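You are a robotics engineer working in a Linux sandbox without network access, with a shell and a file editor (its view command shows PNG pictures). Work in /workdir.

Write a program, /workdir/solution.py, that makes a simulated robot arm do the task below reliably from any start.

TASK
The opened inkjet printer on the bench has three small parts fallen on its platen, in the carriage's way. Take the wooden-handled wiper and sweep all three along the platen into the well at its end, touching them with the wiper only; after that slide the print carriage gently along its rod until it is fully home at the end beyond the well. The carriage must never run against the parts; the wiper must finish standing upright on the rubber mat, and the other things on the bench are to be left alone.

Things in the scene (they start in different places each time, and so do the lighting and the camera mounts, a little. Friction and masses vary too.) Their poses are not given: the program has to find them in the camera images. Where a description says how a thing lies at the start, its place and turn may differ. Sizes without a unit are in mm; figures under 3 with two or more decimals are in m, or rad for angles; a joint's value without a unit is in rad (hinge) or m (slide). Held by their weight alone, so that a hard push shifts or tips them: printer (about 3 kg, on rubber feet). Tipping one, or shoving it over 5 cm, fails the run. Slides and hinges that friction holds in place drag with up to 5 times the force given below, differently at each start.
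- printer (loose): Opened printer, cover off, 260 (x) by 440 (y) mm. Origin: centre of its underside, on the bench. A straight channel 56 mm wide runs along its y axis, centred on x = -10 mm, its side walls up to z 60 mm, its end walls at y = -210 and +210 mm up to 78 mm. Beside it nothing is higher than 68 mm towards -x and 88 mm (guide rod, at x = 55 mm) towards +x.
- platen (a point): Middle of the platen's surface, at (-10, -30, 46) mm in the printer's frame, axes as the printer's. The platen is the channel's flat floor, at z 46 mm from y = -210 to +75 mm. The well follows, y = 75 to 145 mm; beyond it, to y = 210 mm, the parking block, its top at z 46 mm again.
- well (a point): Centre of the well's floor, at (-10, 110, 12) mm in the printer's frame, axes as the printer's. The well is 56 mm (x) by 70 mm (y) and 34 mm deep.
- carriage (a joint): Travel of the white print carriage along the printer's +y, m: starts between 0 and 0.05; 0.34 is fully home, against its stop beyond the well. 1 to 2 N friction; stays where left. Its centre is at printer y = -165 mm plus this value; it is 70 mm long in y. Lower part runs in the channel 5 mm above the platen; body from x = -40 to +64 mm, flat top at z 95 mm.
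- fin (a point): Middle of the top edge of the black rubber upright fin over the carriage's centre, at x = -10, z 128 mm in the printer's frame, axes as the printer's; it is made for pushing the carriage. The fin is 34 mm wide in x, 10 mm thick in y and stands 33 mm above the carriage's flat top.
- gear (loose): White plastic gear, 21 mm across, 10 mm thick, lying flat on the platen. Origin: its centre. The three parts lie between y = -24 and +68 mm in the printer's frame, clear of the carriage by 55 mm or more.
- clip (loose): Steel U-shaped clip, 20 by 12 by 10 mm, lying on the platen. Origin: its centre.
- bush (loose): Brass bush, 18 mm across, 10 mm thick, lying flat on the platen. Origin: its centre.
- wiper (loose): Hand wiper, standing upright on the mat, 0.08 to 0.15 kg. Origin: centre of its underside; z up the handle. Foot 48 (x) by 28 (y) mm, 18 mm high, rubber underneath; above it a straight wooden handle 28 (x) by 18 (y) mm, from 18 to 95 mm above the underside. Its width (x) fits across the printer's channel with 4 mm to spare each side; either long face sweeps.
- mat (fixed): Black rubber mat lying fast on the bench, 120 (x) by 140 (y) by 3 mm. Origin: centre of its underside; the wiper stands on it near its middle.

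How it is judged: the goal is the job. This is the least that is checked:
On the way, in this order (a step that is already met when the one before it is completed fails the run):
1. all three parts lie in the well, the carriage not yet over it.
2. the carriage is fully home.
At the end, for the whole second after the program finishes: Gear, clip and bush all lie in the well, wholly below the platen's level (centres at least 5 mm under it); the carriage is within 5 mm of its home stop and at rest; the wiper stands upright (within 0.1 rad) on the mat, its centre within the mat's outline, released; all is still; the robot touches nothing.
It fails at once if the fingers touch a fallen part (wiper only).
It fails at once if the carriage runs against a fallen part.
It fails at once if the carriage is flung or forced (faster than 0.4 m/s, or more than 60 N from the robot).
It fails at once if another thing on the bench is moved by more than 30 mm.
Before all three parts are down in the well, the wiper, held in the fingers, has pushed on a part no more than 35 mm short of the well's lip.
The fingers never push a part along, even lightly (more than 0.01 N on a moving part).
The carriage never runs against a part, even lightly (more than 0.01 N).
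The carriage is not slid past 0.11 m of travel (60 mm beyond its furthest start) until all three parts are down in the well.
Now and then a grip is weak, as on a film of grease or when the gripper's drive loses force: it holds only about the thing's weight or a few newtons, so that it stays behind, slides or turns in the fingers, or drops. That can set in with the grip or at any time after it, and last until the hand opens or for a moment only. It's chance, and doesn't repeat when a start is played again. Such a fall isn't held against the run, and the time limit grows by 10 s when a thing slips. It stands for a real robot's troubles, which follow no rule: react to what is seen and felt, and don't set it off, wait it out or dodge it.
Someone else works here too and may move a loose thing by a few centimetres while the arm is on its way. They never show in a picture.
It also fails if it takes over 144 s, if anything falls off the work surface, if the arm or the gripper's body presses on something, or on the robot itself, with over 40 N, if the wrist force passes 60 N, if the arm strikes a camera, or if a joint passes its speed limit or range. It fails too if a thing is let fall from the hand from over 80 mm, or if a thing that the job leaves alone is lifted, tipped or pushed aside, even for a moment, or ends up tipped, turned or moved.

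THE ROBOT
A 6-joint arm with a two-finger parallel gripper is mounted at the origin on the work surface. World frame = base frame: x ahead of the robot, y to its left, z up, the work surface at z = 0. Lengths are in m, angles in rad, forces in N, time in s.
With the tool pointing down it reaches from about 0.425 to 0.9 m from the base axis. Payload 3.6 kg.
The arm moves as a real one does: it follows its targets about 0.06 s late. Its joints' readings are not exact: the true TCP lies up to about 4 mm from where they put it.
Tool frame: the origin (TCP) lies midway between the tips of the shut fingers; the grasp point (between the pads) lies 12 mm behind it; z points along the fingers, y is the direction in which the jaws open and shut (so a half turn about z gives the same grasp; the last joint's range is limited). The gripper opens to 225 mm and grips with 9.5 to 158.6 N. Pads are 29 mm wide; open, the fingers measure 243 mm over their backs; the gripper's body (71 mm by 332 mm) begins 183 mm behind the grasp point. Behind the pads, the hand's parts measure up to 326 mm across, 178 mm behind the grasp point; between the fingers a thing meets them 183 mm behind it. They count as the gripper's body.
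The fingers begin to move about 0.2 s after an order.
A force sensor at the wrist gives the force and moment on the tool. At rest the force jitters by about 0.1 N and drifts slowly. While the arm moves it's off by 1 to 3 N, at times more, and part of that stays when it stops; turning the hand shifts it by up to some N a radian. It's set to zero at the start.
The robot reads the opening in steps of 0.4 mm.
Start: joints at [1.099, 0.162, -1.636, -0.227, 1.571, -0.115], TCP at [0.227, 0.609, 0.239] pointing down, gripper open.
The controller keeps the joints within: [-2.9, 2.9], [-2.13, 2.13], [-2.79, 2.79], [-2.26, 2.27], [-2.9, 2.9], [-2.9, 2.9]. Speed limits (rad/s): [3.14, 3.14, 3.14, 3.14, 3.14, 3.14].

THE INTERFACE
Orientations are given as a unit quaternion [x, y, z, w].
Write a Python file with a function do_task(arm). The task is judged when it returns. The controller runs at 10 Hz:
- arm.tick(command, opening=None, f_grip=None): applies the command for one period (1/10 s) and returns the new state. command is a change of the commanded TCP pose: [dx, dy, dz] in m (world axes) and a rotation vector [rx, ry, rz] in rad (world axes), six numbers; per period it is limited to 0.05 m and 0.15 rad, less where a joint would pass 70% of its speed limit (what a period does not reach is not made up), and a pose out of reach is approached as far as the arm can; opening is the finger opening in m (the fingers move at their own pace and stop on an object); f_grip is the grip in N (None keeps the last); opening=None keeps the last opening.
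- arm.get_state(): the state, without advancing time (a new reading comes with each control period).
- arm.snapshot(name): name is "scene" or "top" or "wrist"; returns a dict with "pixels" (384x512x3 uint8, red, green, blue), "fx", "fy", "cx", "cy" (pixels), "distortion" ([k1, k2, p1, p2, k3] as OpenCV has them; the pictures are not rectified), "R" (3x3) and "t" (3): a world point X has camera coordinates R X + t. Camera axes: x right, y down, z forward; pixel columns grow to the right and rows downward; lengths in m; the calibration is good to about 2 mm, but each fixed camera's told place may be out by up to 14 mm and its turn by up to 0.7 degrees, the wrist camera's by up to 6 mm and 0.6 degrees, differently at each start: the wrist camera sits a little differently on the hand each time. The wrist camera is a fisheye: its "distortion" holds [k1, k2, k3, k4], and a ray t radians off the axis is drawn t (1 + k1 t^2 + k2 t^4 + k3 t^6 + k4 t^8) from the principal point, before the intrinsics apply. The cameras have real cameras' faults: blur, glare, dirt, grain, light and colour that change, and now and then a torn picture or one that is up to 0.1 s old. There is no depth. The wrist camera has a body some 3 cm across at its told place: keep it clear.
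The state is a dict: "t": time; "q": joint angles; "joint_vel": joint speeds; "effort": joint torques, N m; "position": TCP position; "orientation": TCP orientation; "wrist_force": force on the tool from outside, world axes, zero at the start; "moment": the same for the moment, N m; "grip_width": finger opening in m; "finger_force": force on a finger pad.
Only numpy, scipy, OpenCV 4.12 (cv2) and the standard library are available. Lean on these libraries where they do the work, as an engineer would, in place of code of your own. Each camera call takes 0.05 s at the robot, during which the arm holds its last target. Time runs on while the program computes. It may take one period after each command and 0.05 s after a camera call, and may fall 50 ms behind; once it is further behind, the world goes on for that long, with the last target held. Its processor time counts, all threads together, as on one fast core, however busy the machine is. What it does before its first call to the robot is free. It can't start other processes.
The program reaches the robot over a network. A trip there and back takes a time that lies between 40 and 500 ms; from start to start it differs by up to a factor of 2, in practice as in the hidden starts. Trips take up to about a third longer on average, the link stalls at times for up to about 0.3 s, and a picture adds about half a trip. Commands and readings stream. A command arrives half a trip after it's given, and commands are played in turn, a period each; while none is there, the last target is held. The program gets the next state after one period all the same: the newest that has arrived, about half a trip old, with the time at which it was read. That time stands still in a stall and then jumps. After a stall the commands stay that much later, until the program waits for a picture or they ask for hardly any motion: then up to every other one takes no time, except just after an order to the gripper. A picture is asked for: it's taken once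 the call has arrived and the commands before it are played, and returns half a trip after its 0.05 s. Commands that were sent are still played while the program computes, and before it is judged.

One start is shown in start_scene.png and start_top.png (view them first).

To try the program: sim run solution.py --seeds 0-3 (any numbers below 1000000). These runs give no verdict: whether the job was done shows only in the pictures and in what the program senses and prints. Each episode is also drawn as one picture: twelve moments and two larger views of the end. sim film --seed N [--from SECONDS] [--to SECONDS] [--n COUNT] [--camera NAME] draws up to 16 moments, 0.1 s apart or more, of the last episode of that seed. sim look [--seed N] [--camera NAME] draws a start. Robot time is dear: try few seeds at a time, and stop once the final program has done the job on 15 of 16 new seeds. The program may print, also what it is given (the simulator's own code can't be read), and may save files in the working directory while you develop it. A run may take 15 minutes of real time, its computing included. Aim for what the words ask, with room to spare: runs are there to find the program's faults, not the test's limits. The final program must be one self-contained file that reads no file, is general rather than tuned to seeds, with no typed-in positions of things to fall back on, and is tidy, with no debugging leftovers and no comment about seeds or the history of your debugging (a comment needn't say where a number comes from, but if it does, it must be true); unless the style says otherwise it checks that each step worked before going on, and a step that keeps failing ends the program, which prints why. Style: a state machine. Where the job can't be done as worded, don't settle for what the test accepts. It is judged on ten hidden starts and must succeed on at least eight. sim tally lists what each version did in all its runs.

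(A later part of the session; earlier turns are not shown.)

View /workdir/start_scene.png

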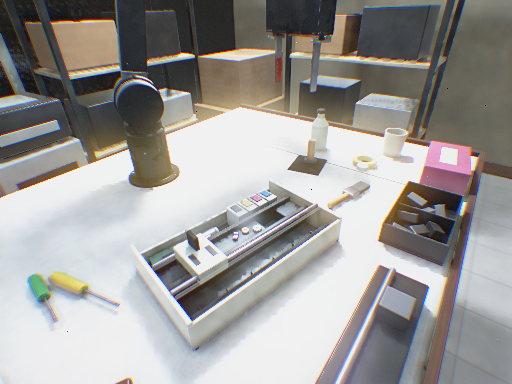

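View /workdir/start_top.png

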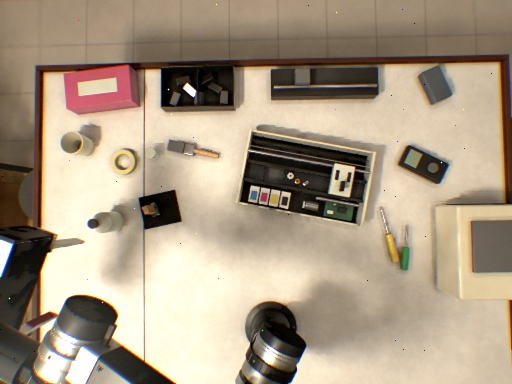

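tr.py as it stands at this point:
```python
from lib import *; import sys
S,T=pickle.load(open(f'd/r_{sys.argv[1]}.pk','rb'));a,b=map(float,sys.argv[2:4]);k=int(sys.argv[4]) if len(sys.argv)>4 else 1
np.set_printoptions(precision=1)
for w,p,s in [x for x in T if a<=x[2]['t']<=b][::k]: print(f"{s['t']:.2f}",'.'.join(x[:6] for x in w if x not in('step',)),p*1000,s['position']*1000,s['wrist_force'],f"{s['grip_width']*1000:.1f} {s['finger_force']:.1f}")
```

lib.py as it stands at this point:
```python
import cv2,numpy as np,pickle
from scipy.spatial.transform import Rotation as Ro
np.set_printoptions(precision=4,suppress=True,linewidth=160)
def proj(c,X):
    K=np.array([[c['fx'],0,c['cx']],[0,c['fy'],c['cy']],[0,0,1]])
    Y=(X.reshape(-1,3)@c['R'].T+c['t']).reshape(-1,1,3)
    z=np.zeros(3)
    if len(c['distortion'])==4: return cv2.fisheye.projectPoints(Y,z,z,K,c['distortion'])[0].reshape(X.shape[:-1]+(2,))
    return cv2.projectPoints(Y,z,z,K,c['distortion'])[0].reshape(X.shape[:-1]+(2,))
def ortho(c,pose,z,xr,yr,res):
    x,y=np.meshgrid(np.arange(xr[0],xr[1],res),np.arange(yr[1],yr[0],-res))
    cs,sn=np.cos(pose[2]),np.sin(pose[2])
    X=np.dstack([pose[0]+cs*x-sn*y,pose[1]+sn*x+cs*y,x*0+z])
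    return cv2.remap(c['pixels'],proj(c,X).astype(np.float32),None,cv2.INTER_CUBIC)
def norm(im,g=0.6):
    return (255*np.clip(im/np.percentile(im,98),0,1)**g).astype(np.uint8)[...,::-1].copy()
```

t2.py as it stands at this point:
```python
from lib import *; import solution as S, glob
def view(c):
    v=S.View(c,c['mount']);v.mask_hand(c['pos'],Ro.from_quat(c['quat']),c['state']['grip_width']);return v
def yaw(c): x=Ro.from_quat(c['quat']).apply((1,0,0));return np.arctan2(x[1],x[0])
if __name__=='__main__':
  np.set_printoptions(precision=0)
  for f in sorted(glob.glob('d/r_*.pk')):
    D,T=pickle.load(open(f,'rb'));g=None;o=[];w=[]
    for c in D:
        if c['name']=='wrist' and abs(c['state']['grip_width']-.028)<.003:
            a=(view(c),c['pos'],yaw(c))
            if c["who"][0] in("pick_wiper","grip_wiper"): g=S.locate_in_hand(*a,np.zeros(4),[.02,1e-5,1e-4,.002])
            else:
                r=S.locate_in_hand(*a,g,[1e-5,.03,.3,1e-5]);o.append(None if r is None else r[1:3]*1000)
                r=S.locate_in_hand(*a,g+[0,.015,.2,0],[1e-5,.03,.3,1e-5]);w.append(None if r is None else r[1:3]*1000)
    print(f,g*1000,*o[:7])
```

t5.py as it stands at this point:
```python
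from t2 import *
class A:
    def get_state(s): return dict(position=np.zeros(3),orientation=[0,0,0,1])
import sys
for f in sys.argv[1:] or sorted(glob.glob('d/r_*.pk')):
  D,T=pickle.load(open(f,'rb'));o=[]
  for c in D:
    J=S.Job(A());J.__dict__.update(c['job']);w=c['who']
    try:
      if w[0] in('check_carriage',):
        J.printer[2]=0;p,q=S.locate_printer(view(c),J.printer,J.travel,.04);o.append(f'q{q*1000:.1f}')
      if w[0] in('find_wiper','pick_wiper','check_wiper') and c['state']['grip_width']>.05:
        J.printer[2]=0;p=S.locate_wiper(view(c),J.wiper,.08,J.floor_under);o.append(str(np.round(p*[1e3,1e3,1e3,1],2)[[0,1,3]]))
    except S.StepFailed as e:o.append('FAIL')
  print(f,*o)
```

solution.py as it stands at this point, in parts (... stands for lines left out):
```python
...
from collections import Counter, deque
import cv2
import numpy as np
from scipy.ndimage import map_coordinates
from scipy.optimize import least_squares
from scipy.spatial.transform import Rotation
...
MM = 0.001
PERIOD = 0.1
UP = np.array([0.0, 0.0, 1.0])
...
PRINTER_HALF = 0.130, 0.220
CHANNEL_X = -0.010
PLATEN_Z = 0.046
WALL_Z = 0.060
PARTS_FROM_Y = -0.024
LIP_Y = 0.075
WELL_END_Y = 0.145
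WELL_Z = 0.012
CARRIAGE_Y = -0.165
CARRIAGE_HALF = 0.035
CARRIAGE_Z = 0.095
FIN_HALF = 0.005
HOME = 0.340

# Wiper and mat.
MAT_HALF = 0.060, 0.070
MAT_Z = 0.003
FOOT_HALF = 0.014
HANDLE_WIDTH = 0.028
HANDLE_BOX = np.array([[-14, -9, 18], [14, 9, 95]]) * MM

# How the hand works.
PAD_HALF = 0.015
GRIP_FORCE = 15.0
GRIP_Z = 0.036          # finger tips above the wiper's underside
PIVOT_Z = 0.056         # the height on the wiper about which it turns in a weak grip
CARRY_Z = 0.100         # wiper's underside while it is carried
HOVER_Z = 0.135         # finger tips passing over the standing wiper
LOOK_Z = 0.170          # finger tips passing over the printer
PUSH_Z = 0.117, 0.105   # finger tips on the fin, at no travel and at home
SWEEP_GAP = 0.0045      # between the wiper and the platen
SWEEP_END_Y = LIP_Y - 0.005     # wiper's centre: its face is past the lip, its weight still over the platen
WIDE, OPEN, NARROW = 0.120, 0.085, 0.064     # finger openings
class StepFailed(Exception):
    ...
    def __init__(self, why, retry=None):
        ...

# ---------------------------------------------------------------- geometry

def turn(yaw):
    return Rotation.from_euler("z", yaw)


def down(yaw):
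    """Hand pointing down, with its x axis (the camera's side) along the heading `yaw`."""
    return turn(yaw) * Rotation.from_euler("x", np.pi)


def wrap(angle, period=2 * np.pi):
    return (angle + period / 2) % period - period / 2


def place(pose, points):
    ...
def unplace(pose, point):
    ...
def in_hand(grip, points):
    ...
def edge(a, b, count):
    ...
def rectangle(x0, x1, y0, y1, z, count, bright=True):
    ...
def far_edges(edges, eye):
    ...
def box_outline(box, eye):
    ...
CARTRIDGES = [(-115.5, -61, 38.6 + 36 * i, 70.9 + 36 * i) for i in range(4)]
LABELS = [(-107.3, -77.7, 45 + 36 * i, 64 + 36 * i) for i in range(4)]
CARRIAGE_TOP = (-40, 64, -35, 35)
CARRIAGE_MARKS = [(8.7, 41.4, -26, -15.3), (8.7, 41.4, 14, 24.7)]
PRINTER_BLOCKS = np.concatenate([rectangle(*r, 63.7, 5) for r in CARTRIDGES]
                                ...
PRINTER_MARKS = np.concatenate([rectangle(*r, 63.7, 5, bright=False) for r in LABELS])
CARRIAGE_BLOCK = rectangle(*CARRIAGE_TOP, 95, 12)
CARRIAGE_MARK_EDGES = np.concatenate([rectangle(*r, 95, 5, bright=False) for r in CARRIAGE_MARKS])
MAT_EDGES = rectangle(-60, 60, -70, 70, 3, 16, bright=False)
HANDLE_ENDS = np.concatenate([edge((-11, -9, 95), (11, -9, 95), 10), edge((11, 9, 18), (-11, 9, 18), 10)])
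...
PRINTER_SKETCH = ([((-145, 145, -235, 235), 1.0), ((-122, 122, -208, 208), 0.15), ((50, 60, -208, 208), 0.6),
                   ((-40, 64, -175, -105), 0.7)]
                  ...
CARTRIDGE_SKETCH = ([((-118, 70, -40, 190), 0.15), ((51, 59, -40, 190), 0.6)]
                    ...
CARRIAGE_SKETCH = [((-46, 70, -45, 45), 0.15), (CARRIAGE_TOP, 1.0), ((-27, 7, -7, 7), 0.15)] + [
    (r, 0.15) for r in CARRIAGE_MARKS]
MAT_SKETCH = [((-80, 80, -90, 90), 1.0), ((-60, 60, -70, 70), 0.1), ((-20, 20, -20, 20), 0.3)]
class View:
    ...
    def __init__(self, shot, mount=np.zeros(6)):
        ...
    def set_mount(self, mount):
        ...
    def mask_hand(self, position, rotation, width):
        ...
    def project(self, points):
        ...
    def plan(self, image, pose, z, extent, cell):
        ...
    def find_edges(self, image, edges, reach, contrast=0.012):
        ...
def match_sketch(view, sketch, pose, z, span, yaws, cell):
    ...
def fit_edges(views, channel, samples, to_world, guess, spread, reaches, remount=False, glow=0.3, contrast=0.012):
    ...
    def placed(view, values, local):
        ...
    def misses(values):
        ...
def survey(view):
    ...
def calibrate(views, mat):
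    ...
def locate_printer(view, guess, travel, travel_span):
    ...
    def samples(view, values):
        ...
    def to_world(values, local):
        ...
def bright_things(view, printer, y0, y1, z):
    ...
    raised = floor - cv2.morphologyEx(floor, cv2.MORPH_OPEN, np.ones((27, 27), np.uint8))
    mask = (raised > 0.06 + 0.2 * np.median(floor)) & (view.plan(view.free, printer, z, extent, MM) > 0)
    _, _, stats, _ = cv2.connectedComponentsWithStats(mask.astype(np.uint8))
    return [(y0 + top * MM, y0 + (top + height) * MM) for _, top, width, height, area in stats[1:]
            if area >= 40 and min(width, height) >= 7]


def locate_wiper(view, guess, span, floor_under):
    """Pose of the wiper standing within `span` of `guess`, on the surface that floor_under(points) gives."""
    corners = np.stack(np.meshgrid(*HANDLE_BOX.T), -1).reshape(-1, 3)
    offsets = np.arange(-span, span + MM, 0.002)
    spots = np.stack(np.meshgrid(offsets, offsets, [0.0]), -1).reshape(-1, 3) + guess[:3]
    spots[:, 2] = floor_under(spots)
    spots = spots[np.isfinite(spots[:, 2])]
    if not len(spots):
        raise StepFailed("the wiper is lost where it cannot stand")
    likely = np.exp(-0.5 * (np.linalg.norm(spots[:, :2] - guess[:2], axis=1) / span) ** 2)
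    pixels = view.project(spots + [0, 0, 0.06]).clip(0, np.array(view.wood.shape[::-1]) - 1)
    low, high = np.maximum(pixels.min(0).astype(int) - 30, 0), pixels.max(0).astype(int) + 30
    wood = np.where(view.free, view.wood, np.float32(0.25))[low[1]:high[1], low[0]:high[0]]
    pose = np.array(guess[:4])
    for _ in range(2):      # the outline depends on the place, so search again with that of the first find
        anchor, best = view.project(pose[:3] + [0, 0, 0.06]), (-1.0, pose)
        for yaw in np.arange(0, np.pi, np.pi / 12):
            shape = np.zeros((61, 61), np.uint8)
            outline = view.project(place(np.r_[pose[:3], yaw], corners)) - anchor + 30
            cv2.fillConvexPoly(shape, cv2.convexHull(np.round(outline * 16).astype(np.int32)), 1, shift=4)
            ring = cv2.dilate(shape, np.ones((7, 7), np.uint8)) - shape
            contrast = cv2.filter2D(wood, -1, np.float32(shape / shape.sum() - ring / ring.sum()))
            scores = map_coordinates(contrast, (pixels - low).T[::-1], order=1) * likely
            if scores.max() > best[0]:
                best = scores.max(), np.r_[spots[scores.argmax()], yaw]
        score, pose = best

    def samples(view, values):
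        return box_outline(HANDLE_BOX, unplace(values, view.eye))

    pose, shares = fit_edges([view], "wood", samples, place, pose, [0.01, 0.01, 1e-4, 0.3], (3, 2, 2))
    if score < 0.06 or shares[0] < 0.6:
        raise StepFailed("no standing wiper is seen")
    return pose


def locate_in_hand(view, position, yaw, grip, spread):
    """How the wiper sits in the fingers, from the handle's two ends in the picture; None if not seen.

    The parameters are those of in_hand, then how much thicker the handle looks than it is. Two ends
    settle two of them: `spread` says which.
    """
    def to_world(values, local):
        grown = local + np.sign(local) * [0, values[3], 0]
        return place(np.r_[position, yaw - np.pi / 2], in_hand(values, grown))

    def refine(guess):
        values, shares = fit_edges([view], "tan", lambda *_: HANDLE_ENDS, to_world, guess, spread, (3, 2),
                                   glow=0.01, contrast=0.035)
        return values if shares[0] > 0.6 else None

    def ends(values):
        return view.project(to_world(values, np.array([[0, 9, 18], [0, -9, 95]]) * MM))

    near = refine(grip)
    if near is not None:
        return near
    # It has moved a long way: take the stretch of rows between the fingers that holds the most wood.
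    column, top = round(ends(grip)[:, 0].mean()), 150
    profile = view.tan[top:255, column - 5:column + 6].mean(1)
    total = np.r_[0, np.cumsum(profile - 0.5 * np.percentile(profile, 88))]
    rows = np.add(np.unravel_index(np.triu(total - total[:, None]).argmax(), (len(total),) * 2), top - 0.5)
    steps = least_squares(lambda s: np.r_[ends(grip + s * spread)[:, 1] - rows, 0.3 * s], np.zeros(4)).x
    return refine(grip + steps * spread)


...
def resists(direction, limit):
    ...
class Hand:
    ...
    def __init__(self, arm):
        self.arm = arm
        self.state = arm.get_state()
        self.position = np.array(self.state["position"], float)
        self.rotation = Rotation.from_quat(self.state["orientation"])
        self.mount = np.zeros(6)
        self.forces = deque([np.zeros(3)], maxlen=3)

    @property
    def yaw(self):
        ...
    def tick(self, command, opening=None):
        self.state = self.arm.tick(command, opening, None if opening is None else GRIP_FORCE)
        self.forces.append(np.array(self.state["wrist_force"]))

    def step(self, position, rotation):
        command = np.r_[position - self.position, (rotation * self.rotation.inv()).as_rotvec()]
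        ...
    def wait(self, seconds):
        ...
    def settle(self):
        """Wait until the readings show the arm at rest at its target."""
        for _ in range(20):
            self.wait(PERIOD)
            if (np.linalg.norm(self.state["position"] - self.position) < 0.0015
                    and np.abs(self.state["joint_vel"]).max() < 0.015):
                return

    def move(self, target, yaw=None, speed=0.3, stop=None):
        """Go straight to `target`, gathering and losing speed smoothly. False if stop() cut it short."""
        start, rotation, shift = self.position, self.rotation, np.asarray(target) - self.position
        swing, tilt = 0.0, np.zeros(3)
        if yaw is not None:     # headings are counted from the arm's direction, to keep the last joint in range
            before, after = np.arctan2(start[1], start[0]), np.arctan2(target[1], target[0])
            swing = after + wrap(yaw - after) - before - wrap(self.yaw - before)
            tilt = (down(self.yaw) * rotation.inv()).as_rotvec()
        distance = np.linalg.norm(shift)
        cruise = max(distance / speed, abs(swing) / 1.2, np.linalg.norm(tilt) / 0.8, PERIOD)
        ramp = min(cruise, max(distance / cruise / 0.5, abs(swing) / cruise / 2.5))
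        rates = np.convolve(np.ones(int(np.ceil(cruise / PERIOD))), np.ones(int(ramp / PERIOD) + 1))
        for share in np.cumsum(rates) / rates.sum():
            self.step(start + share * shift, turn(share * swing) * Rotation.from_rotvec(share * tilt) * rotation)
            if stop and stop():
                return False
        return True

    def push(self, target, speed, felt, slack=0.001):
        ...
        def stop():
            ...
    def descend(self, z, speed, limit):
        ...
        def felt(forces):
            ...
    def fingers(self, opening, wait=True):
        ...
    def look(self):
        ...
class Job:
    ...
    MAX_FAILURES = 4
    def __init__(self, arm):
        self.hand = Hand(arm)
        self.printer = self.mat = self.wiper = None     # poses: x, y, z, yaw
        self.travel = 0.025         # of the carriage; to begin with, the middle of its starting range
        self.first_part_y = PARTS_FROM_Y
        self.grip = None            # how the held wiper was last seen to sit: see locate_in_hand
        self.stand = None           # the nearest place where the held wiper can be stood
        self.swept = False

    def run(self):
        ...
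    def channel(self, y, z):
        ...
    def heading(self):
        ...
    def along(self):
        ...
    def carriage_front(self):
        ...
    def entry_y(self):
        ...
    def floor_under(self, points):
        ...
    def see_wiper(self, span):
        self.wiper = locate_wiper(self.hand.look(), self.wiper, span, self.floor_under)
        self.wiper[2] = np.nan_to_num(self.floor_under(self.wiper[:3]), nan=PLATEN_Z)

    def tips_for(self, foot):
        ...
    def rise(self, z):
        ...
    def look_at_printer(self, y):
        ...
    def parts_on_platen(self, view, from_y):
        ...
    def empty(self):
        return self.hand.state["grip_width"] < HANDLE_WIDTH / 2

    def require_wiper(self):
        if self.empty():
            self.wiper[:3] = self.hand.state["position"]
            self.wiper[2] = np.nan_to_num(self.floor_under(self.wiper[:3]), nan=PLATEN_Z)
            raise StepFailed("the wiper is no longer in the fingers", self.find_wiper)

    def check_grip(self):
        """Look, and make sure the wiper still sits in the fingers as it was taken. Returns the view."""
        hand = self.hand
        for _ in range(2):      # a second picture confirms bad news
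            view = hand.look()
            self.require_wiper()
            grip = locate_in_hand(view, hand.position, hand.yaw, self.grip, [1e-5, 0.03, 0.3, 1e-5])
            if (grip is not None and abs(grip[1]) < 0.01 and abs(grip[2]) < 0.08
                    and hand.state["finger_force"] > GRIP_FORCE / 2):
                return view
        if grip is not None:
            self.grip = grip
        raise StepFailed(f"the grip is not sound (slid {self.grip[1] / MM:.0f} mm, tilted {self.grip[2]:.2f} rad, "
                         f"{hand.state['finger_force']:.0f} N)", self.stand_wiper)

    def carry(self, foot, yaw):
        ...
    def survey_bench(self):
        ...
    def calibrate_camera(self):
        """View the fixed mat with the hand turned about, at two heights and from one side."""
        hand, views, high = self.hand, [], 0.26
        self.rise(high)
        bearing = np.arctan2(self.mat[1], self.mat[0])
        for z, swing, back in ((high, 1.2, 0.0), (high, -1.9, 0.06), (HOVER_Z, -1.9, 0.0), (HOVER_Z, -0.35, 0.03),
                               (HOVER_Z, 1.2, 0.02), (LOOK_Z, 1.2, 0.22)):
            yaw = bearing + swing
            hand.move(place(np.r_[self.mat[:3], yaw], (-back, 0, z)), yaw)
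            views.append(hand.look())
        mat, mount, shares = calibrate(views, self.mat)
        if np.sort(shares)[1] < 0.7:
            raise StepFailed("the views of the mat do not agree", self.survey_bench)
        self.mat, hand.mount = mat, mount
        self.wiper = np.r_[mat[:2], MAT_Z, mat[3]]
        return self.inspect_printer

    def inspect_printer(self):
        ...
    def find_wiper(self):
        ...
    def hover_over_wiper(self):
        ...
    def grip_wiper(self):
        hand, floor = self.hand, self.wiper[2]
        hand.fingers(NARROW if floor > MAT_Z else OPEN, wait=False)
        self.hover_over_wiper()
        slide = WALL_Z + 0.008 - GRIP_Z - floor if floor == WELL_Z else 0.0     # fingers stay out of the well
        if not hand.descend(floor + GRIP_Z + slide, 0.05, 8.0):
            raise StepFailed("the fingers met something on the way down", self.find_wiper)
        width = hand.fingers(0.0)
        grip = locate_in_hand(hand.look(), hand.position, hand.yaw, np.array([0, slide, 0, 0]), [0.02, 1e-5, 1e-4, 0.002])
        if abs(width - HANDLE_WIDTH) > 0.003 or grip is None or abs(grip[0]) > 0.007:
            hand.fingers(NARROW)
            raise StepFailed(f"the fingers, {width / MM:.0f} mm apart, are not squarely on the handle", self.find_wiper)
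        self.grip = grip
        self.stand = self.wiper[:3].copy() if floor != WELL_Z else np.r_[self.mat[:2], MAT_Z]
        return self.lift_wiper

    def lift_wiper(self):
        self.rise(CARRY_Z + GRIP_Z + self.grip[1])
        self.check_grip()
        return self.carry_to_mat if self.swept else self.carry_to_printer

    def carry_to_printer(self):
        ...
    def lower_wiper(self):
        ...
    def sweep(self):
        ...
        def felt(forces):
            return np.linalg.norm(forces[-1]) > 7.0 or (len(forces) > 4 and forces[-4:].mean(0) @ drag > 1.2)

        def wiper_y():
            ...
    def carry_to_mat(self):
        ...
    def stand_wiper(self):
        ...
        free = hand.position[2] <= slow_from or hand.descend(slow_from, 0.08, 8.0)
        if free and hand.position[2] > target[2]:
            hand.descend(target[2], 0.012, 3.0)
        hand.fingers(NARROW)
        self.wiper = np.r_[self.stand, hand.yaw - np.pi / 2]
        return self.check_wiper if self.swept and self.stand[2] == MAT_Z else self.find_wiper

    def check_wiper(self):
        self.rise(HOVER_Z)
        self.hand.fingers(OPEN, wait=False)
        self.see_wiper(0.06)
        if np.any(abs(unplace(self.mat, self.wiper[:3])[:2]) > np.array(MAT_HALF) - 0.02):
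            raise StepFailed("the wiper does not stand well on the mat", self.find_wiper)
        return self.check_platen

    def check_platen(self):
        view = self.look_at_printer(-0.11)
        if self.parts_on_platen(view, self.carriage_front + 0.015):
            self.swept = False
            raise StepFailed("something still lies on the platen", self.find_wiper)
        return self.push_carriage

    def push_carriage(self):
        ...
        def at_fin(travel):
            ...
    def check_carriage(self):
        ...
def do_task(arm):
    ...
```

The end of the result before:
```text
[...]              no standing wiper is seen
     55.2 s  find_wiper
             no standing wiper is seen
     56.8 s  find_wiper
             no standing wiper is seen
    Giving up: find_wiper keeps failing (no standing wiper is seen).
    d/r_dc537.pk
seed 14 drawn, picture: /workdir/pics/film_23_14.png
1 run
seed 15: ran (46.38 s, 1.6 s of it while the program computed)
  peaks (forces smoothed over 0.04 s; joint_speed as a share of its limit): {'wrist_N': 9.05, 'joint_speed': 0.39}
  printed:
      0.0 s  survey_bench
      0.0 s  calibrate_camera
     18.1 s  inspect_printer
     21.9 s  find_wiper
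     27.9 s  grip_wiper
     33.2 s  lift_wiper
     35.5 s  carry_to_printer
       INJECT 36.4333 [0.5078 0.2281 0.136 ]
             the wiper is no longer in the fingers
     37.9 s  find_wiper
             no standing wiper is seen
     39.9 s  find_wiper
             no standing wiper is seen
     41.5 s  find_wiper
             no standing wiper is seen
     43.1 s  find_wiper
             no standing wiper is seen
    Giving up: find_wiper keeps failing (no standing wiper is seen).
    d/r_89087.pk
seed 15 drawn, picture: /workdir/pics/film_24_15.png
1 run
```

```bash
cd /workdir; python3 tr.py dc537 34 37.5 2; python3 -c "
from lib import *
I=[]
for n in ('dc537','89087'):
  D,T=pickle.load(open(f'd/r_{n}.pk','rb'));I.append(cv2.resize(norm(D[-1]['pixels'],.8)[40:270,120:380],None,fx=3,fy=3,interpolation=cv2.INTER_CUBIC))
cv2.imwrite('m2.png',np.hstack(I))"; sim film --seed 14 --from 50 --to 51.5 --n 12
```

View /workdir/m2.png

```text
34.76 lift_w.rise.move.tick [477.6 360.6  42.6] [477.7 360.7  39.3] [-0.3  0.2  0.1] 28.0 4.4
35.01 lift_w.rise.move.tick [477.6 360.6  60.6] [477.7 360.7  39.3] [-0.5  0.4 -0. ] 28.0 4.4
35.23 lift_w.rise.move.tick [477.6 360.6  82.1] [477.7 360.7  39.3] [-0.5  0.4 -0.1] 28.0 4.4
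35.42 lift_w.rise.move.tick [477.6 360.6 103.7] [474.6 358.8  42.2] [-1.  -0.2 -2.5] 28.0 4.3
35.60 lift_w.rise.move.tick [477.6 360.6 125.2] [475.9 359.6  55.3] [-0.9  0.8 -0.6] 28.0 4.4
35.80 lift_w.rise.move.tick [477.6 360.6 136. ] [476.8 360.1  78. ] [-0.4 -0.1  0.1] 28.0 4.4
35.98 lift_w.check_.look.wait.tick [477.6 360.6 136. ] [476.8 360.1  96.8] [-0.8  0.  -0.4] 28.0 4.3
36.23 lift_w.check_.look.wait.tick [477.6 360.6 136. ] [477.1 360.3 124.4] [-0.4 -0.4  1.3] 0.4 0.0
37.30 find_w.finger.tick [477.6 360.6 136. ] [478.  360.8 136.6] [0.1 0.1 0.3] 0.4 0.0
37.48 find_w.move.tick [477.9 358.9 138. ] [477.9 361.1 136.6] [ 0.  -0.2  0.2] 0.4 0.0
picture: /workdir/pics/part_0_14.png
```

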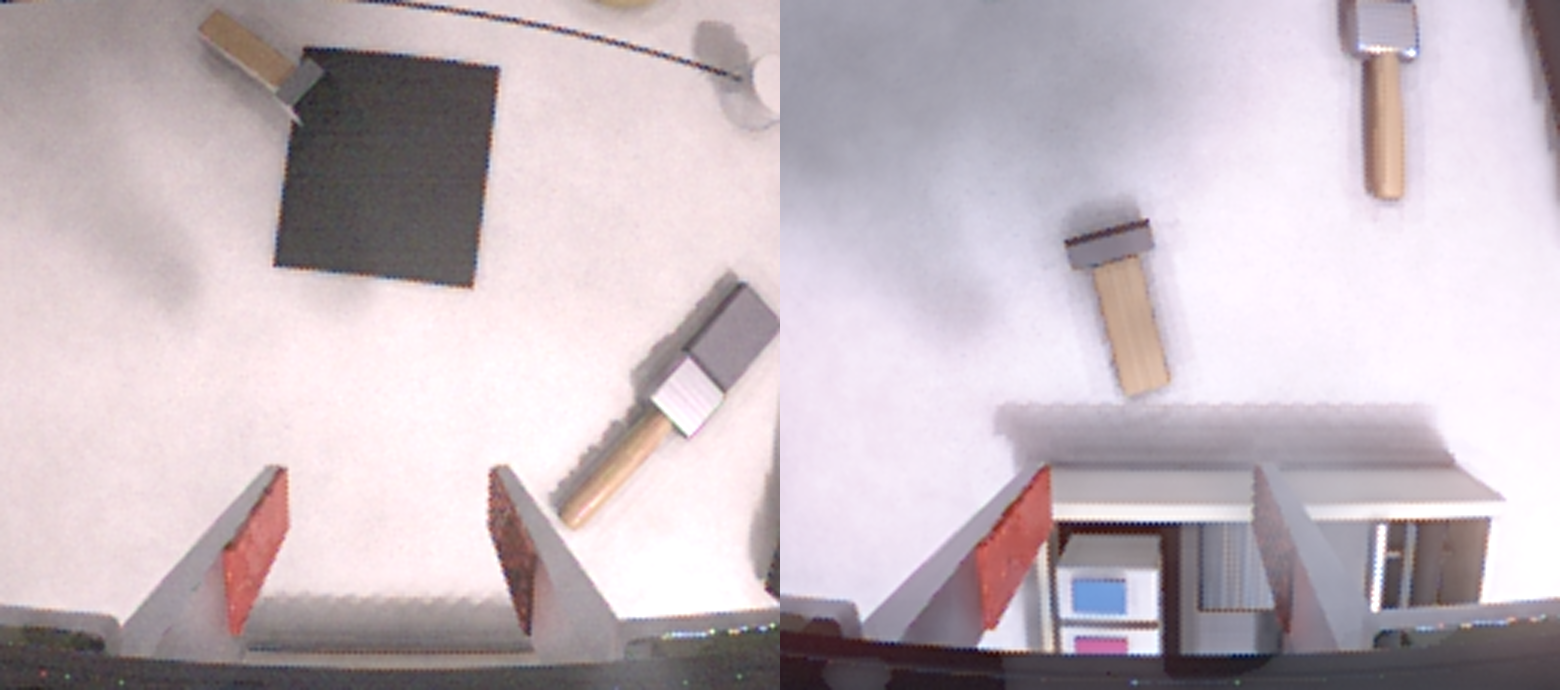

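```bash
cd /workdir; cp solution.py v2.py; python3 - <<'E'
s=open('solution.py').read()
def R(a,b,n=1):
    global s
    assert s.count(a)>=1,a
    s=s.replace(a,b)
R('''HANDLE_BOX = np.array([[-14, -9, 18], [14, 9, 95]]) * MM
''','''HANDLE_BOX = np.array([[-14, -9, 18], [14, 9, 95]]) * MM
HANDLE_HALF = 0.0385
# Fallen on its broad or its narrow side: the handle's box (x along it), and its droop from foot to end.
FALLEN = [(np.array([[-38.5, -14, 2.5], [38.5, 14, 20.5]]) * MM, 0.065),
          (np.array([[-38.5, -9, 5], [38.5, 9, 33]]) * MM, 0.13)]
''')
R('''def down(yaw):
    """Hand pointing down, with its x axis (the camera's side) along the heading `yaw`."""
    return turn(yaw) * Rotation.from_euler("x", np.pi)
''','''def down(yaw, lean):
    """Hand pointing down with its camera's side along the heading `yaw`, the fingers swung that way by `lean`."""
    return Rotation.from_euler("ZXY", (yaw, np.pi, lean))
''')
R("def move(self, target, yaw=None, speed=0.3, stop=None):","def move(self, target, yaw=None, lean=0.0, speed=0.3, stop=None):")
R("down(self.yaw) *","down(self.yaw, lean) *")
R("np.linalg.norm(tilt) / 0.8, PERIOD)","np.linalg.norm(tilt) / 0.6, PERIOD)")
R("abs(swing) / cruise / 2.5))","abs(swing) / cruise / 2.5,\n                               np.linalg.norm(tilt) / cruise))")
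a=s.index("def locate_wiper(");b=s.index("def locate_in_hand(")
s=s[:a]+'''def locate_handle(view, box, guess, span, floor_under):
    """Find the wooden handle as `box`, within `span` of `guess`, on the surface that floor_under(points) gives.

    Returns its pose and the share of its outline that fits, which is 0 if nothing stands out.
    """
    corners, middle = np.stack(np.meshgrid(*box.T), -1).reshape(-1, 3), box.mean(0)
    offsets = np.arange(-span, span + MM, 0.002)
    spots = np.stack(np.meshgrid(offsets, offsets, [0.0]), -1).reshape(-1, 3) + guess[:3]
    spots[:, 2] = floor_under(spots)
    spots = spots[np.isfinite(spots[:, 2])]
    if not len(spots):
        return guess, 0.0
    likely = np.exp(-0.5 * (np.linalg.norm(spots[:, :2] - guess[:2], axis=1) / span) ** 2)
    pixels = view.project(spots + middle).clip(0, np.array(view.wood.shape[::-1]) - 1)
    low, high = np.maximum(pixels.min(0).astype(int) - 30, 0), pixels.max(0).astype(int) + 30
    wood = np.where(view.free, view.wood, np.float32(0.25))[low[1]:high[1], low[0]:high[0]]
    pose = guess
    for _ in range(2):      # the outline depends on the place, so search again with that of the first find
        anchor, best = view.project(pose[:3] + middle), (-1.0, pose)
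        for yaw in np.arange(0, np.pi, np.pi / 16):
            shape = np.zeros((61, 61), np.uint8)
            outline = view.project(place(np.r_[pose[:3], yaw], corners)) - anchor + 30
            cv2.fillConvexPoly(shape, cv2.convexHull(np.round(outline * 16).astype(np.int32)), 1, shift=4)
            ring = cv2.dilate(shape, np.ones((7, 7), np.uint8)) - shape
            contrast = cv2.filter2D(wood, -1, np.float32(shape / shape.sum() - ring / ring.sum()))
            scores = map_coordinates(contrast, (pixels - low).T[::-1], order=1) * likely
            if scores.max() > best[0]:
                best = scores.max(), np.r_[spots[scores.argmax()], yaw]
        score, pose = best
    pose, shares = fit_edges([view], "wood", lambda view, values: box_outline(box, unplace(values, view.eye)), place,
                             pose, [0.01, 0.01, 1e-4, 0.3], (3, 2, 2))
    return pose, shares[0] if score > 0.06 else 0.0


def locate_fallen(view, guess, floor_under):
    """The fallen wiper: the pose of its handle (x towards the foot), the handle's box and its droop."""
    fits = [locate_handle(view, box, guess, 0.13, floor_under) + (box, droop) for box, droop in FALLEN]
    pose, share, box, droop = max(fits, key=lambda fit: fit[1])
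    if share < 0.7:
        return None

    def foot_contrast(end):     # the foot differs from everything around it; bare bench or mat does not
        spots = [(end * (HANDLE_HALF + ahead), side, box[1, 2] + 0.008)
                 for ahead, side in ((0.009, 0), (0.04, 0), (0.009, 0.04), (0.009, -0.04))]
        shades = map_coordinates(view.grey, view.project(place(pose, spots)).T[::-1], order=1, mode="nearest")
        return abs(shades[1:] - shades[0]).min()

    return pose + [0, 0, 0, np.pi * (foot_contrast(-1) > foot_contrast(1))], box, droop


'''+s[b:]
R('''        self.wiper = locate_wiper(self.hand.look(), self.wiper, span, self.floor_under)
        self.wiper[2] = np.nan_to_num(self.floor_under(self.wiper[:3]), nan=PLATEN_Z)
''','''        pose, share = locate_handle(self.hand.look(), HANDLE_BOX, self.wiper, span, self.floor_under)
        if share < 0.6:
            raise StepFailed("no standing wiper is seen", self.find_fallen_wiper)
        self.note_wiper(pose, pose[3])

    def note_wiper(self, point, yaw):
        self.wiper = np.r_[point[:2], np.nan_to_num(self.floor_under(point[:3]), nan=PLATEN_Z), yaw]
''')
R('''            self.wiper[:3] = self.hand.state["position"]
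            self.wiper[2] = np.nan_to_num(self.floor_under(self.wiper[:3]), nan=PLATEN_Z)
''','''            self.note_wiper(self.hand.last_held, self.hand.yaw - np.pi / 2)
''')
R('''        self.forces = deque([np.zeros(3)], maxlen=3)
''','''        self.forces = deque([np.zeros(3)], maxlen=3)
        self.last_held = self.position      # where the fingers last pressed on something
''')
R('''        self.forces.append(np.array(self.state["wrist_force"]))
''','''        self.forces.append(np.array(self.state["wrist_force"]))
        if self.state["finger_force"] > 1.0:
            self.last_held = np.array(self.state["position"])
''')
R('''        return self.hand.state["grip_width"] < HANDLE_WIDTH / 2
''','''        return self.hand.state["grip_width"] < HANDLE_WIDTH / 2

    def weak(self):
        return self.hand.state["finger_force"] < 0.7 * GRIP_FORCE
''')
R('''            if (grip is not None and abs(grip[1]) < 0.01 and abs(grip[2]) < 0.08
                    and hand.state["finger_force"] > GRIP_FORCE / 2):
''','''            if grip is not None and abs(grip[1]) < 0.01 and abs(grip[2]) < 0.08 and not self.weak():
''')
R('''        self.grip = grip
        self.stand = self.wiper[:3].copy()''','''        if self.weak():
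            hand.fingers(NARROW)
            raise StepFailed("the fingers do not press as hard as ordered", self.find_wiper)
        self.grip = grip
        self.stand = self.wiper[:3].copy()''')
R('''        self.rise(CARRY_Z + GRIP_Z + self.grip[1])
''','''        self.hand.move(self.tips_for(np.r_[self.hand.position[:2], CARRY_Z]), speed=0.12, stop=self.weak)
''')
R("            return np.linalg.norm(forces[-1]) > 7.0 or (len(forces) > 4 and forces[-4:].mean(0) @ drag > 1.2)",
"            return (np.linalg.norm(forces[-1]) > 7.0 or self.weak()\n                    or (len(forces) > 4 and forces[-4:].mean(0) @ drag > 1.2))")
R('''        self.mat, hand.mount = mat, mount
''','''        self.mat, hand.mount, self.bench_view = mat, mount, views[0]
''')
R('''        self.swept = False

''','''        self.bench_view = None      # the bench around the mat before anything was touched
        self.fallen = None          # see locate_fallen
        self.swept = False

''')
R('''    def check_wiper(self):''','''    def find_fallen_wiper(self):
        """Look for the wiper lying on the bench or the mat, away from the wood that lay there before."""
        hand = self.hand
        old_wood = cv2.dilate(cv2.blur(self.bench_view.tan, (5, 5)), np.ones((9, 9), np.uint8)) > 0.13

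        def open_floor(points):
            floor = self.floor_under(points)
            taken = map_coordinates(old_wood, self.bench_view.project(points * [1, 1, 0] + 0.012 * UP).T[::-1], order=0)
            return np.where((floor == MAT_Z) | ((floor == 0) & ~taken), floor, np.nan)

        guess = self.wiper
        for _ in range(2):
            self.rise(LOOK_Z)
            hand.move(place(np.r_[guess[:2], 0, self.heading], (-0.08, 0, LOOK_Z)), self.heading)
            self.fallen = locate_fallen(hand.look(), guess, open_floor)
            if self.fallen is None:
                raise StepFailed("the wiper is not seen lying where it could be picked up", self.find_wiper)
            guess = self.fallen[0]
        return self.lay_wiper_on_mat

    def lay_wiper_on_mat(self):
        """Take the fallen wiper from above and lay it on the mat, its handle towards the printer."""
        hand, (pose, box, _) = self.hand, self.fallen
        facing = np.cos(pose[3] - np.arctan2(pose[1], pose[0])) > -0.5      # else the last joint would run out
        flip = 0.0 if facing else np.pi
        spot = place(pose, (0.006, 0, box[0, 2] + 0.005))
        hand.fingers(NARROW, wait=False)
        hand.move(np.r_[spot[:2], HOVER_Z], pose[3] + flip)
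        hand.settle()
        if not (hand.descend(0.09, 0.08, 8.0) and hand.descend(spot[2], 0.04, 6.0)):
            raise StepFailed("the fingers met something beside the fallen wiper", self.find_fallen_wiper)
        self.close_on_fallen_wiper()
        self.rise(CARRY_Z + 0.02)
        hand.move(np.r_[self.mat[:2], hand.position[2]], self.heading + flip, speed=0.15)
        self.require_wiper()
        hand.descend(spot[2] - pose[2] + MAT_Z + 0.003, 0.05, 8.0)
        hand.fingers(NARROW)
        self.note_wiper(self.mat, self.printer[3])
        return self.raise_wiper

    def close_on_fallen_wiper(self):
        width = self.hand.fingers(0.0)
        self.hand.wait(0.3)
        if abs(width - 2 * self.fallen[1][1, 1]) > 0.012 or self.empty() or self.weak():
            self.hand.fingers(NARROW)
            self.rise(HOVER_Z)
            raise StepFailed("the fingers have no firm hold of the fallen wiper", self.find_fallen_wiper)

    def raise_wiper(self):
        """Grip the lying wiper aslant and turn it upright. The hand leans only over the printer, which is low."""
        hand, (_, box, droop) = self.hand, self.fallen
        side, yaw, slant = np.sign(np.cos(hand.yaw - self.heading)), hand.yaw, 0.85
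        above = np.r_[self.mat[:2], HOVER_Z]
        hand.move(np.r_[self.mat[:2], 0.04], speed=0.1)
        hand.move(hand.position, yaw, side * slant)
        hand.settle()
        hand.descend(MAT_Z + box[0, 2] + 0.004 + PAD_HALF * np.sin(slant), 0.02, 6.0)
        self.close_on_fallen_wiper()
        self.rise(0.08)
        hand.move(above, yaw, speed=0.1)
        hand.move(above, yaw + np.pi)
        hand.move(above, yaw + np.pi, side * (slant - np.pi / 2 - droop))
        hand.settle()
        held = not self.empty()
        gripped_at = HANDLE_BOX[:, 2].mean() - 0.006
        if held and hand.descend(MAT_Z + gripped_at + 0.01, 0.06, 8.0):
            hand.descend(MAT_Z + gripped_at - 0.002, 0.008, 2.5)
        hand.fingers(NARROW)
        self.rise(HOVER_Z)
        hand.move(above, hand.yaw)
        if not held:
            raise StepFailed("the wiper fell again", self.find_wiper)
        return self.check_wiper if self.swept else self.find_wiper

    def check_wiper(self):''')
R('''        self.rise(HOVER_Z)
        self.hand.fingers(OPEN, wait=False)
        self.see_wiper(0.06)''','''        self.rise(HOVER_Z)
        self.hand.fingers(OPEN, wait=False)
        self.see_wiper(0.06)''')
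open('solution.py','w').write(s)
E
cat > t6.py <<'E'
from t2 import *
for n in ('dc537','89087'):
  D,T=pickle.load(open(f'd/r_{n}.pk','rb'));c=D[-1]
  class A:
    def get_state(s): return dict(position=np.zeros(3),orientation=[0,0,0,1])
  J=S.Job(A());J.__dict__.update(c['job']);b=view(D[1]);b.set_mount(c['mount'])
  old=cv2.dilate(cv2.blur(b.tan,(5,5)),np.ones((9,9),np.uint8))>.13
  cv2.imwrite(f'm{n}.png',np.hstack([norm(D[1]['pixels']),np.dstack([old*255]*3).astype(np.uint8)]))
  def fl(p):
    f=J.floor_under(p);t=S.map_coordinates(old,b.project(p*[1,1,0]+.012*S.UP).T[::-1],order=0);return np.where((f==S.MAT_Z)|((f==0)&~t),f,np.nan)
  g=np.r_[[x[2]['position'] for x in T if x[2]['finger_force']>1][-1][:2],0,0]
  print(g,[S.locate_handle(view(c),bx,g,.13,fl) for bx,_ in S.FALLEN],S.locate_fallen(view(c),g,fl)[0])
cv2.imwrite('m.png',np.vstack([cv2.imread(f'm{n}.png') for n in ('dc537','89087')]))
E
python3 t6.py
```

View /workdir/m.png

```text
Traceback (most recent call last):
  File "/workdir/t6.py", line 12, in <module>
    print(g,[S.locate_handle(view(c),bx,g,.13,fl) for bx,_ in S.FALLEN],S.locate_fallen(view(c),g,fl)[0])
                                                                        ~~~~~~~~~~~~~~~~~~~~~~~~~~~~~^^^
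TypeError: 'NoneType' object is not subscriptable
```

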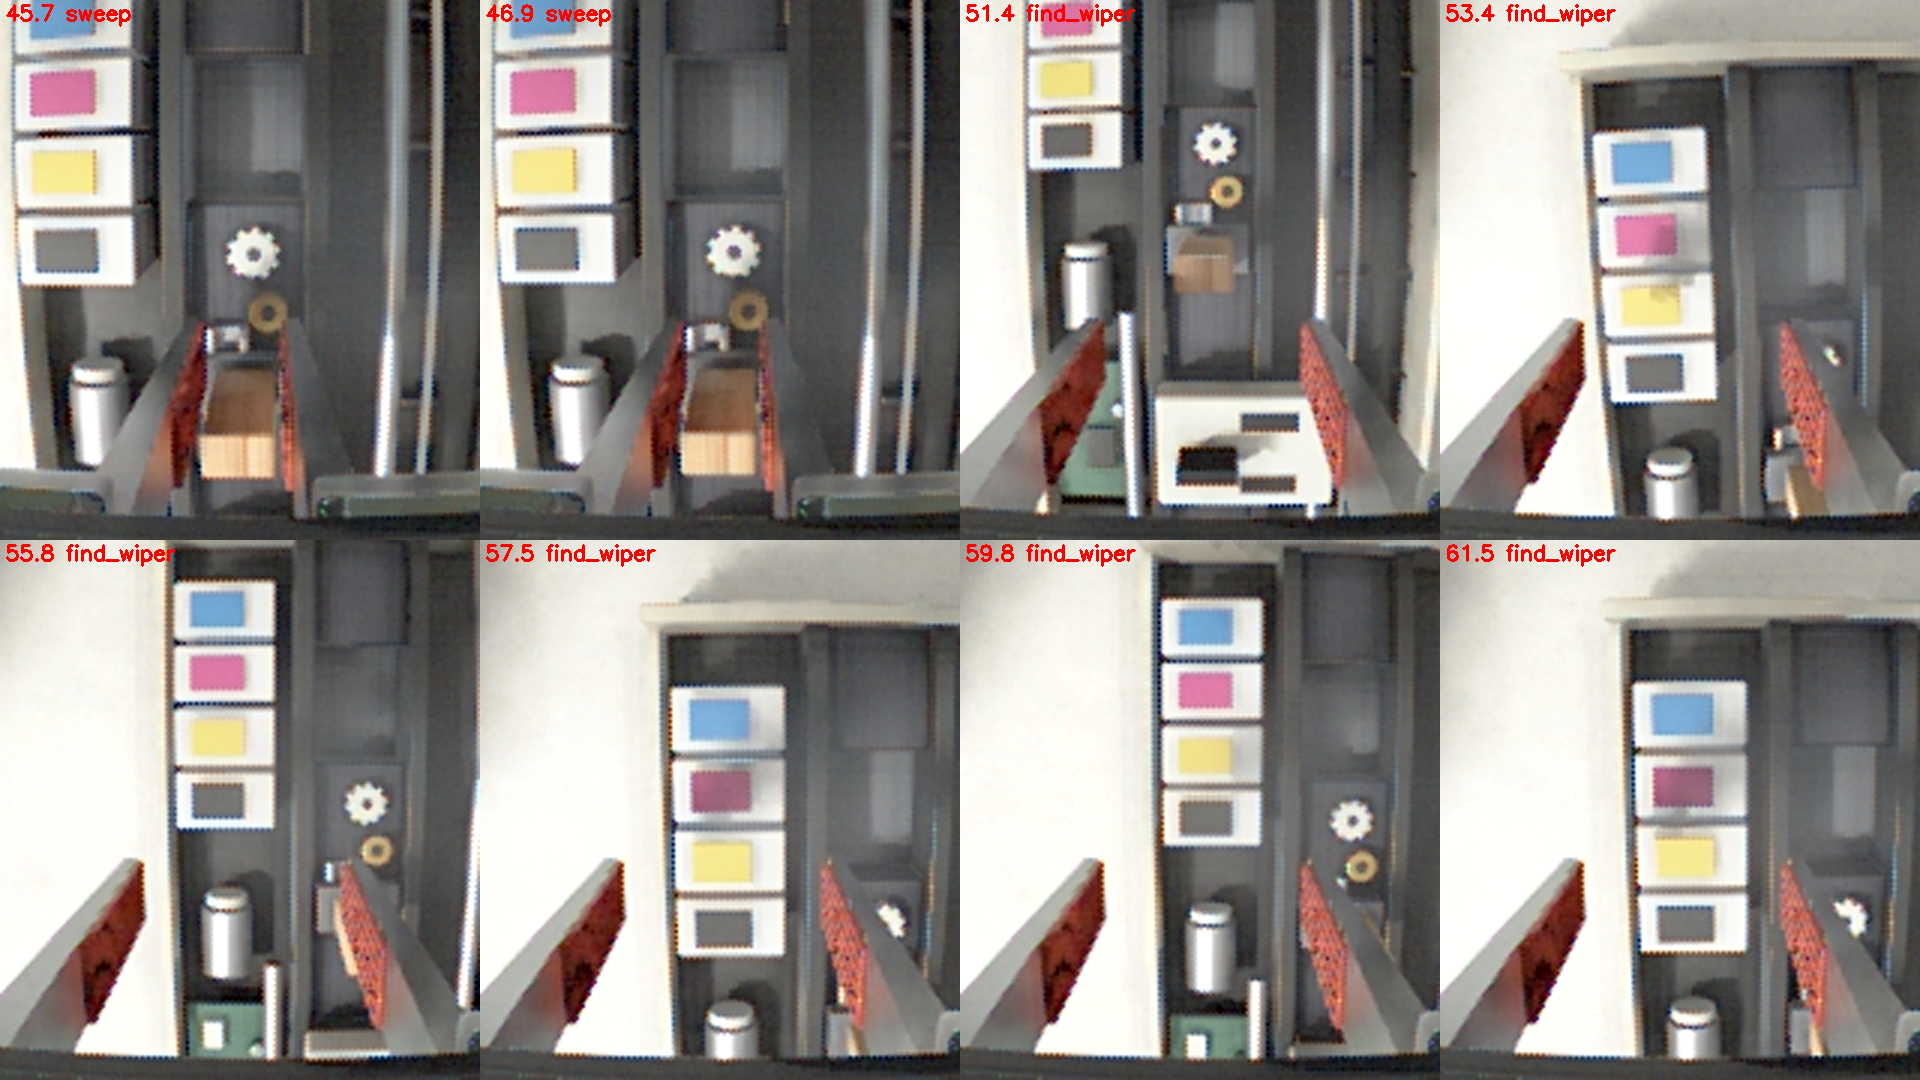

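```bash
cd /workdir; sed -i 's/S.locate_fallen(view(c),g,fl)\[0\])/(S.locate_fallen(view(c),g,fl) or [None])[0])/' t6.py; python3 t6.py
```

View /workdir/m.png

```text
[0.48   0.3578 0.     0.    ] [(array([0.4921, 0.4351, 0.    , 0.0299]), np.float64(0.5416666666666666)), (array([ 0.4926,  0.4323, -0.    ,  0.0063]), np.float64(0.3541666666666667))] None
[0.5088 0.2525 0.     0.    ] [(array([0.4883, 0.1287, 0.    , 1.678 ]), 0.0), (array([0.4902, 0.1236, 0.    , 1.6141]), 0.0)] None
```

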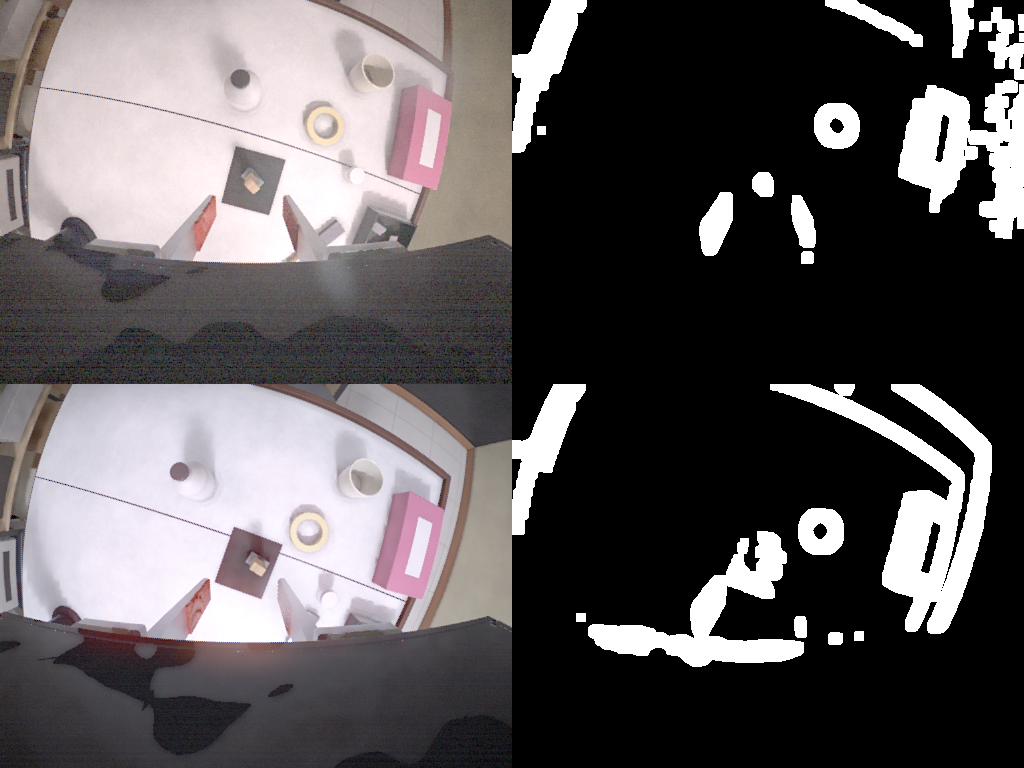

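```bash
cd /workdir; python3 - <<'E'
s=open('solution.py').read()
def R(a,b,n=1):
    global s
    assert s.count(a)>=1,a
    s=s.replace(a,b)
R("def locate_handle(view, box, guess, span, floor_under):","def locate_handle(view, channel, box, guess, span, floor_under):")
R('''    wood = np.where(view.free, view.wood, np.float32(0.25))[low[1]:high[1], low[0]:high[0]]
''','''    image = getattr(view, channel)
    wood = np.where(view.free, image, np.median(image))[low[1]:high[1], low[0]:high[0]]
''')
R('''fit_edges([view], "wood", lambda view, values: box_outline(box, unplace(values, view.eye)), place,
                             pose,''','''fit_edges([view], channel, lambda view, values: box_outline(box, unplace(values, view.eye)),
                             place, pose,''')
R("locate_handle(view, box, guess, 0.13, floor_under)",'locate_handle(view, "tan", box, guess, 0.17, floor_under)')
R("locate_handle(self.hand.look(), HANDLE_BOX,",'locate_handle(self.hand.look(), "wood", HANDLE_BOX,')
R("mat, mount, views[0]","mat, mount, views[-1]")
R("old_wood = cv2.dilate(cv2.blur(self.bench_view.tan, (5, 5)), np.ones((9, 9), np.uint8)) > 0.13",
  "before = self.bench_view\n        old_wood = cv2.dilate(cv2.blur(before.tan * before.free, (5, 5)), np.ones((9, 9), np.uint8)) > 0.13")
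R("self.bench_view.project(points","before.project(points")
R('''        for _ in range(2):
            self.rise(LOOK_Z)
            hand.move(place(np.r_[guess[:2], 0, self.heading], (-0.08, 0, LOOK_Z)), self.heading)
''','''        hand.fingers(OPEN, wait=False)
        for back, z in ((0.14, 0.24), (0.08, LOOK_Z)):      # a wide view, then one from straight above
            self.rise(LOOK_Z)
            hand.move(place(np.r_[guess[:2], 0, self.heading], (-back, 0, z)), self.heading)
''')
open('solution.py','w').write(s)
E
sed -i "s/D\[1\]/D[6]/g; s/b.tan,/b.tan*b.free,/; s/view(c),bx,g,.13/view(c),'tan',bx,g,.17/" t6.py; python3 t6.py; sed -i "s/p=S.locate_wiper(view(c),J.wiper,.08,J.floor_under);o.append(/p,sh=S.locate_handle(view(c),'wood',S.HANDLE_BOX,J.wiper,.08,J.floor_under);o.append(f'{sh:.2f}'+/" t5.py; OMP_NUM_THREADS=1 python3 t5.py
```

View /workdir/m.png

```text
[0.48   0.3578 0.     0.    ] [(array([ 0.3843,  0.4169, -0.    ,  2.3988]), np.float64(0.25)), (array([0.3969, 0.4074, 0.    , 2.6035]), np.float64(0.5833333333333334))] None
[0.5088 0.2525 0.     0.    ] [(array([ 0.4899,  0.1136, -0.    ,  1.6355]), np.float64(0.9583333333333334)), (array([ 0.4907,  0.1144, -0.    ,  1.5288]), np.float64(0.6458333333333334))] [ 0.4899  0.1136 -0.      1.6355]
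d/r_0854d.pk 1.00[489.66 193.7    0.2 ] 0.96[489.86 193.92   0.21] q340.3
d/r_23c07.pk 0.73[370.69 353.62   2.95] 0.96[371.63 353.38  -0.05] q340.3
d/r_55abe.pk 0.94[500.52 247.41   2.85] 1.00[501.42 247.81   2.89] q340.0
d/r_6f757.pk 0.98[496.26 382.45   2.74] 0.98[496.41 382.76   2.76] q339.7
d/r_707e3.pk 0.98[462.54 358.12   0.48] 0.88[463.  358.3   0.5] q339.7
d/r_7c1d9.pk 1.00[394.97 202.94   0.72] 0.98[394.94 203.06   0.69] q339.6
d/r_8082c.pk 1.00[456.27 390.07   2.74] 0.98[456.91 390.44   2.75] 0.77[ 392.35 -195.57   -0.19] 0.98[ 392.59 -195.75    2.93] 1.00[456.42 397.76   2.93] q339.7
d/r_89087.pk 0.96[514.45 422.39   2.85] 0.94[515.1  423.15   2.92] 0.56[496.05  98.14   1.63] 0.50[496.13  98.2    1.64] 0.50[496.15  98.25   1.63] 0.50[496.13  98.36   1.63]
d/r_9cb4b.pk 1.00[471.44 403.94   2.62] 1.00[471.2  403.71   2.63] 1.00[570.68  32.85  -0.07] 1.00[570.45  33.04  -0.08] 0.98[472.54 391.25  -0.11] q339.9
d/r_a869c.pk 0.81[497.21 318.06   2.66] 0.92[497.66 318.77   2.7 ] 0.94[496.98 318.82   2.71] 0.85[497.51 318.73   2.77] 0.92[496.65 318.82   2.74] 0.88[497.31 319.11   2.65] 0.98[496.28 317.83   2.74] 0.79[497.03 317.94   2.82] 0.94[478.56 320.3    2.93] q339.9
d/r_a9db1.pk 0.94[482.44 362.23   2.42] 0.98[481.4  361.88   2.43] q340.2
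d/r_ac7e4.pk 1.00[468.25 356.81   0.92] 0.98[469.46 356.52   0.94] 0.79[576.09 -27.69  -0.12] 0.94[576.72 -26.05  -0.12] 0.96[455.06 334.11  -0.11] q340.5 q340.6
d/r_d2b09.pk 1.00[538.   312.66   0.1 ] 1.00[538.63 312.91   0.04] 1.00[539.47 312.47   0.06]
d/r_dc537.pk 0.92[477.38 360.72   2.57] 0.92[477.62 360.56   2.6 ] 0.67[477.08 359.82   2.57] 0.94[476.81 360.21   2.59] 0.00[511.97 269.97   1.75] 0.00[506.78 269.93   1.76] 0.00[506.77 269.63   1.76] 0.00[507.81 269.82   1.76]
d/r_e357b.pk 0.98[568.95 186.56   0.37] 0.83[569.92 187.07   0.39] q340.2
d/r_f856c.pk 1.00[394.99 204.93  -0.09] 0.94[395.21 205.16  -0.03] q339.9
```

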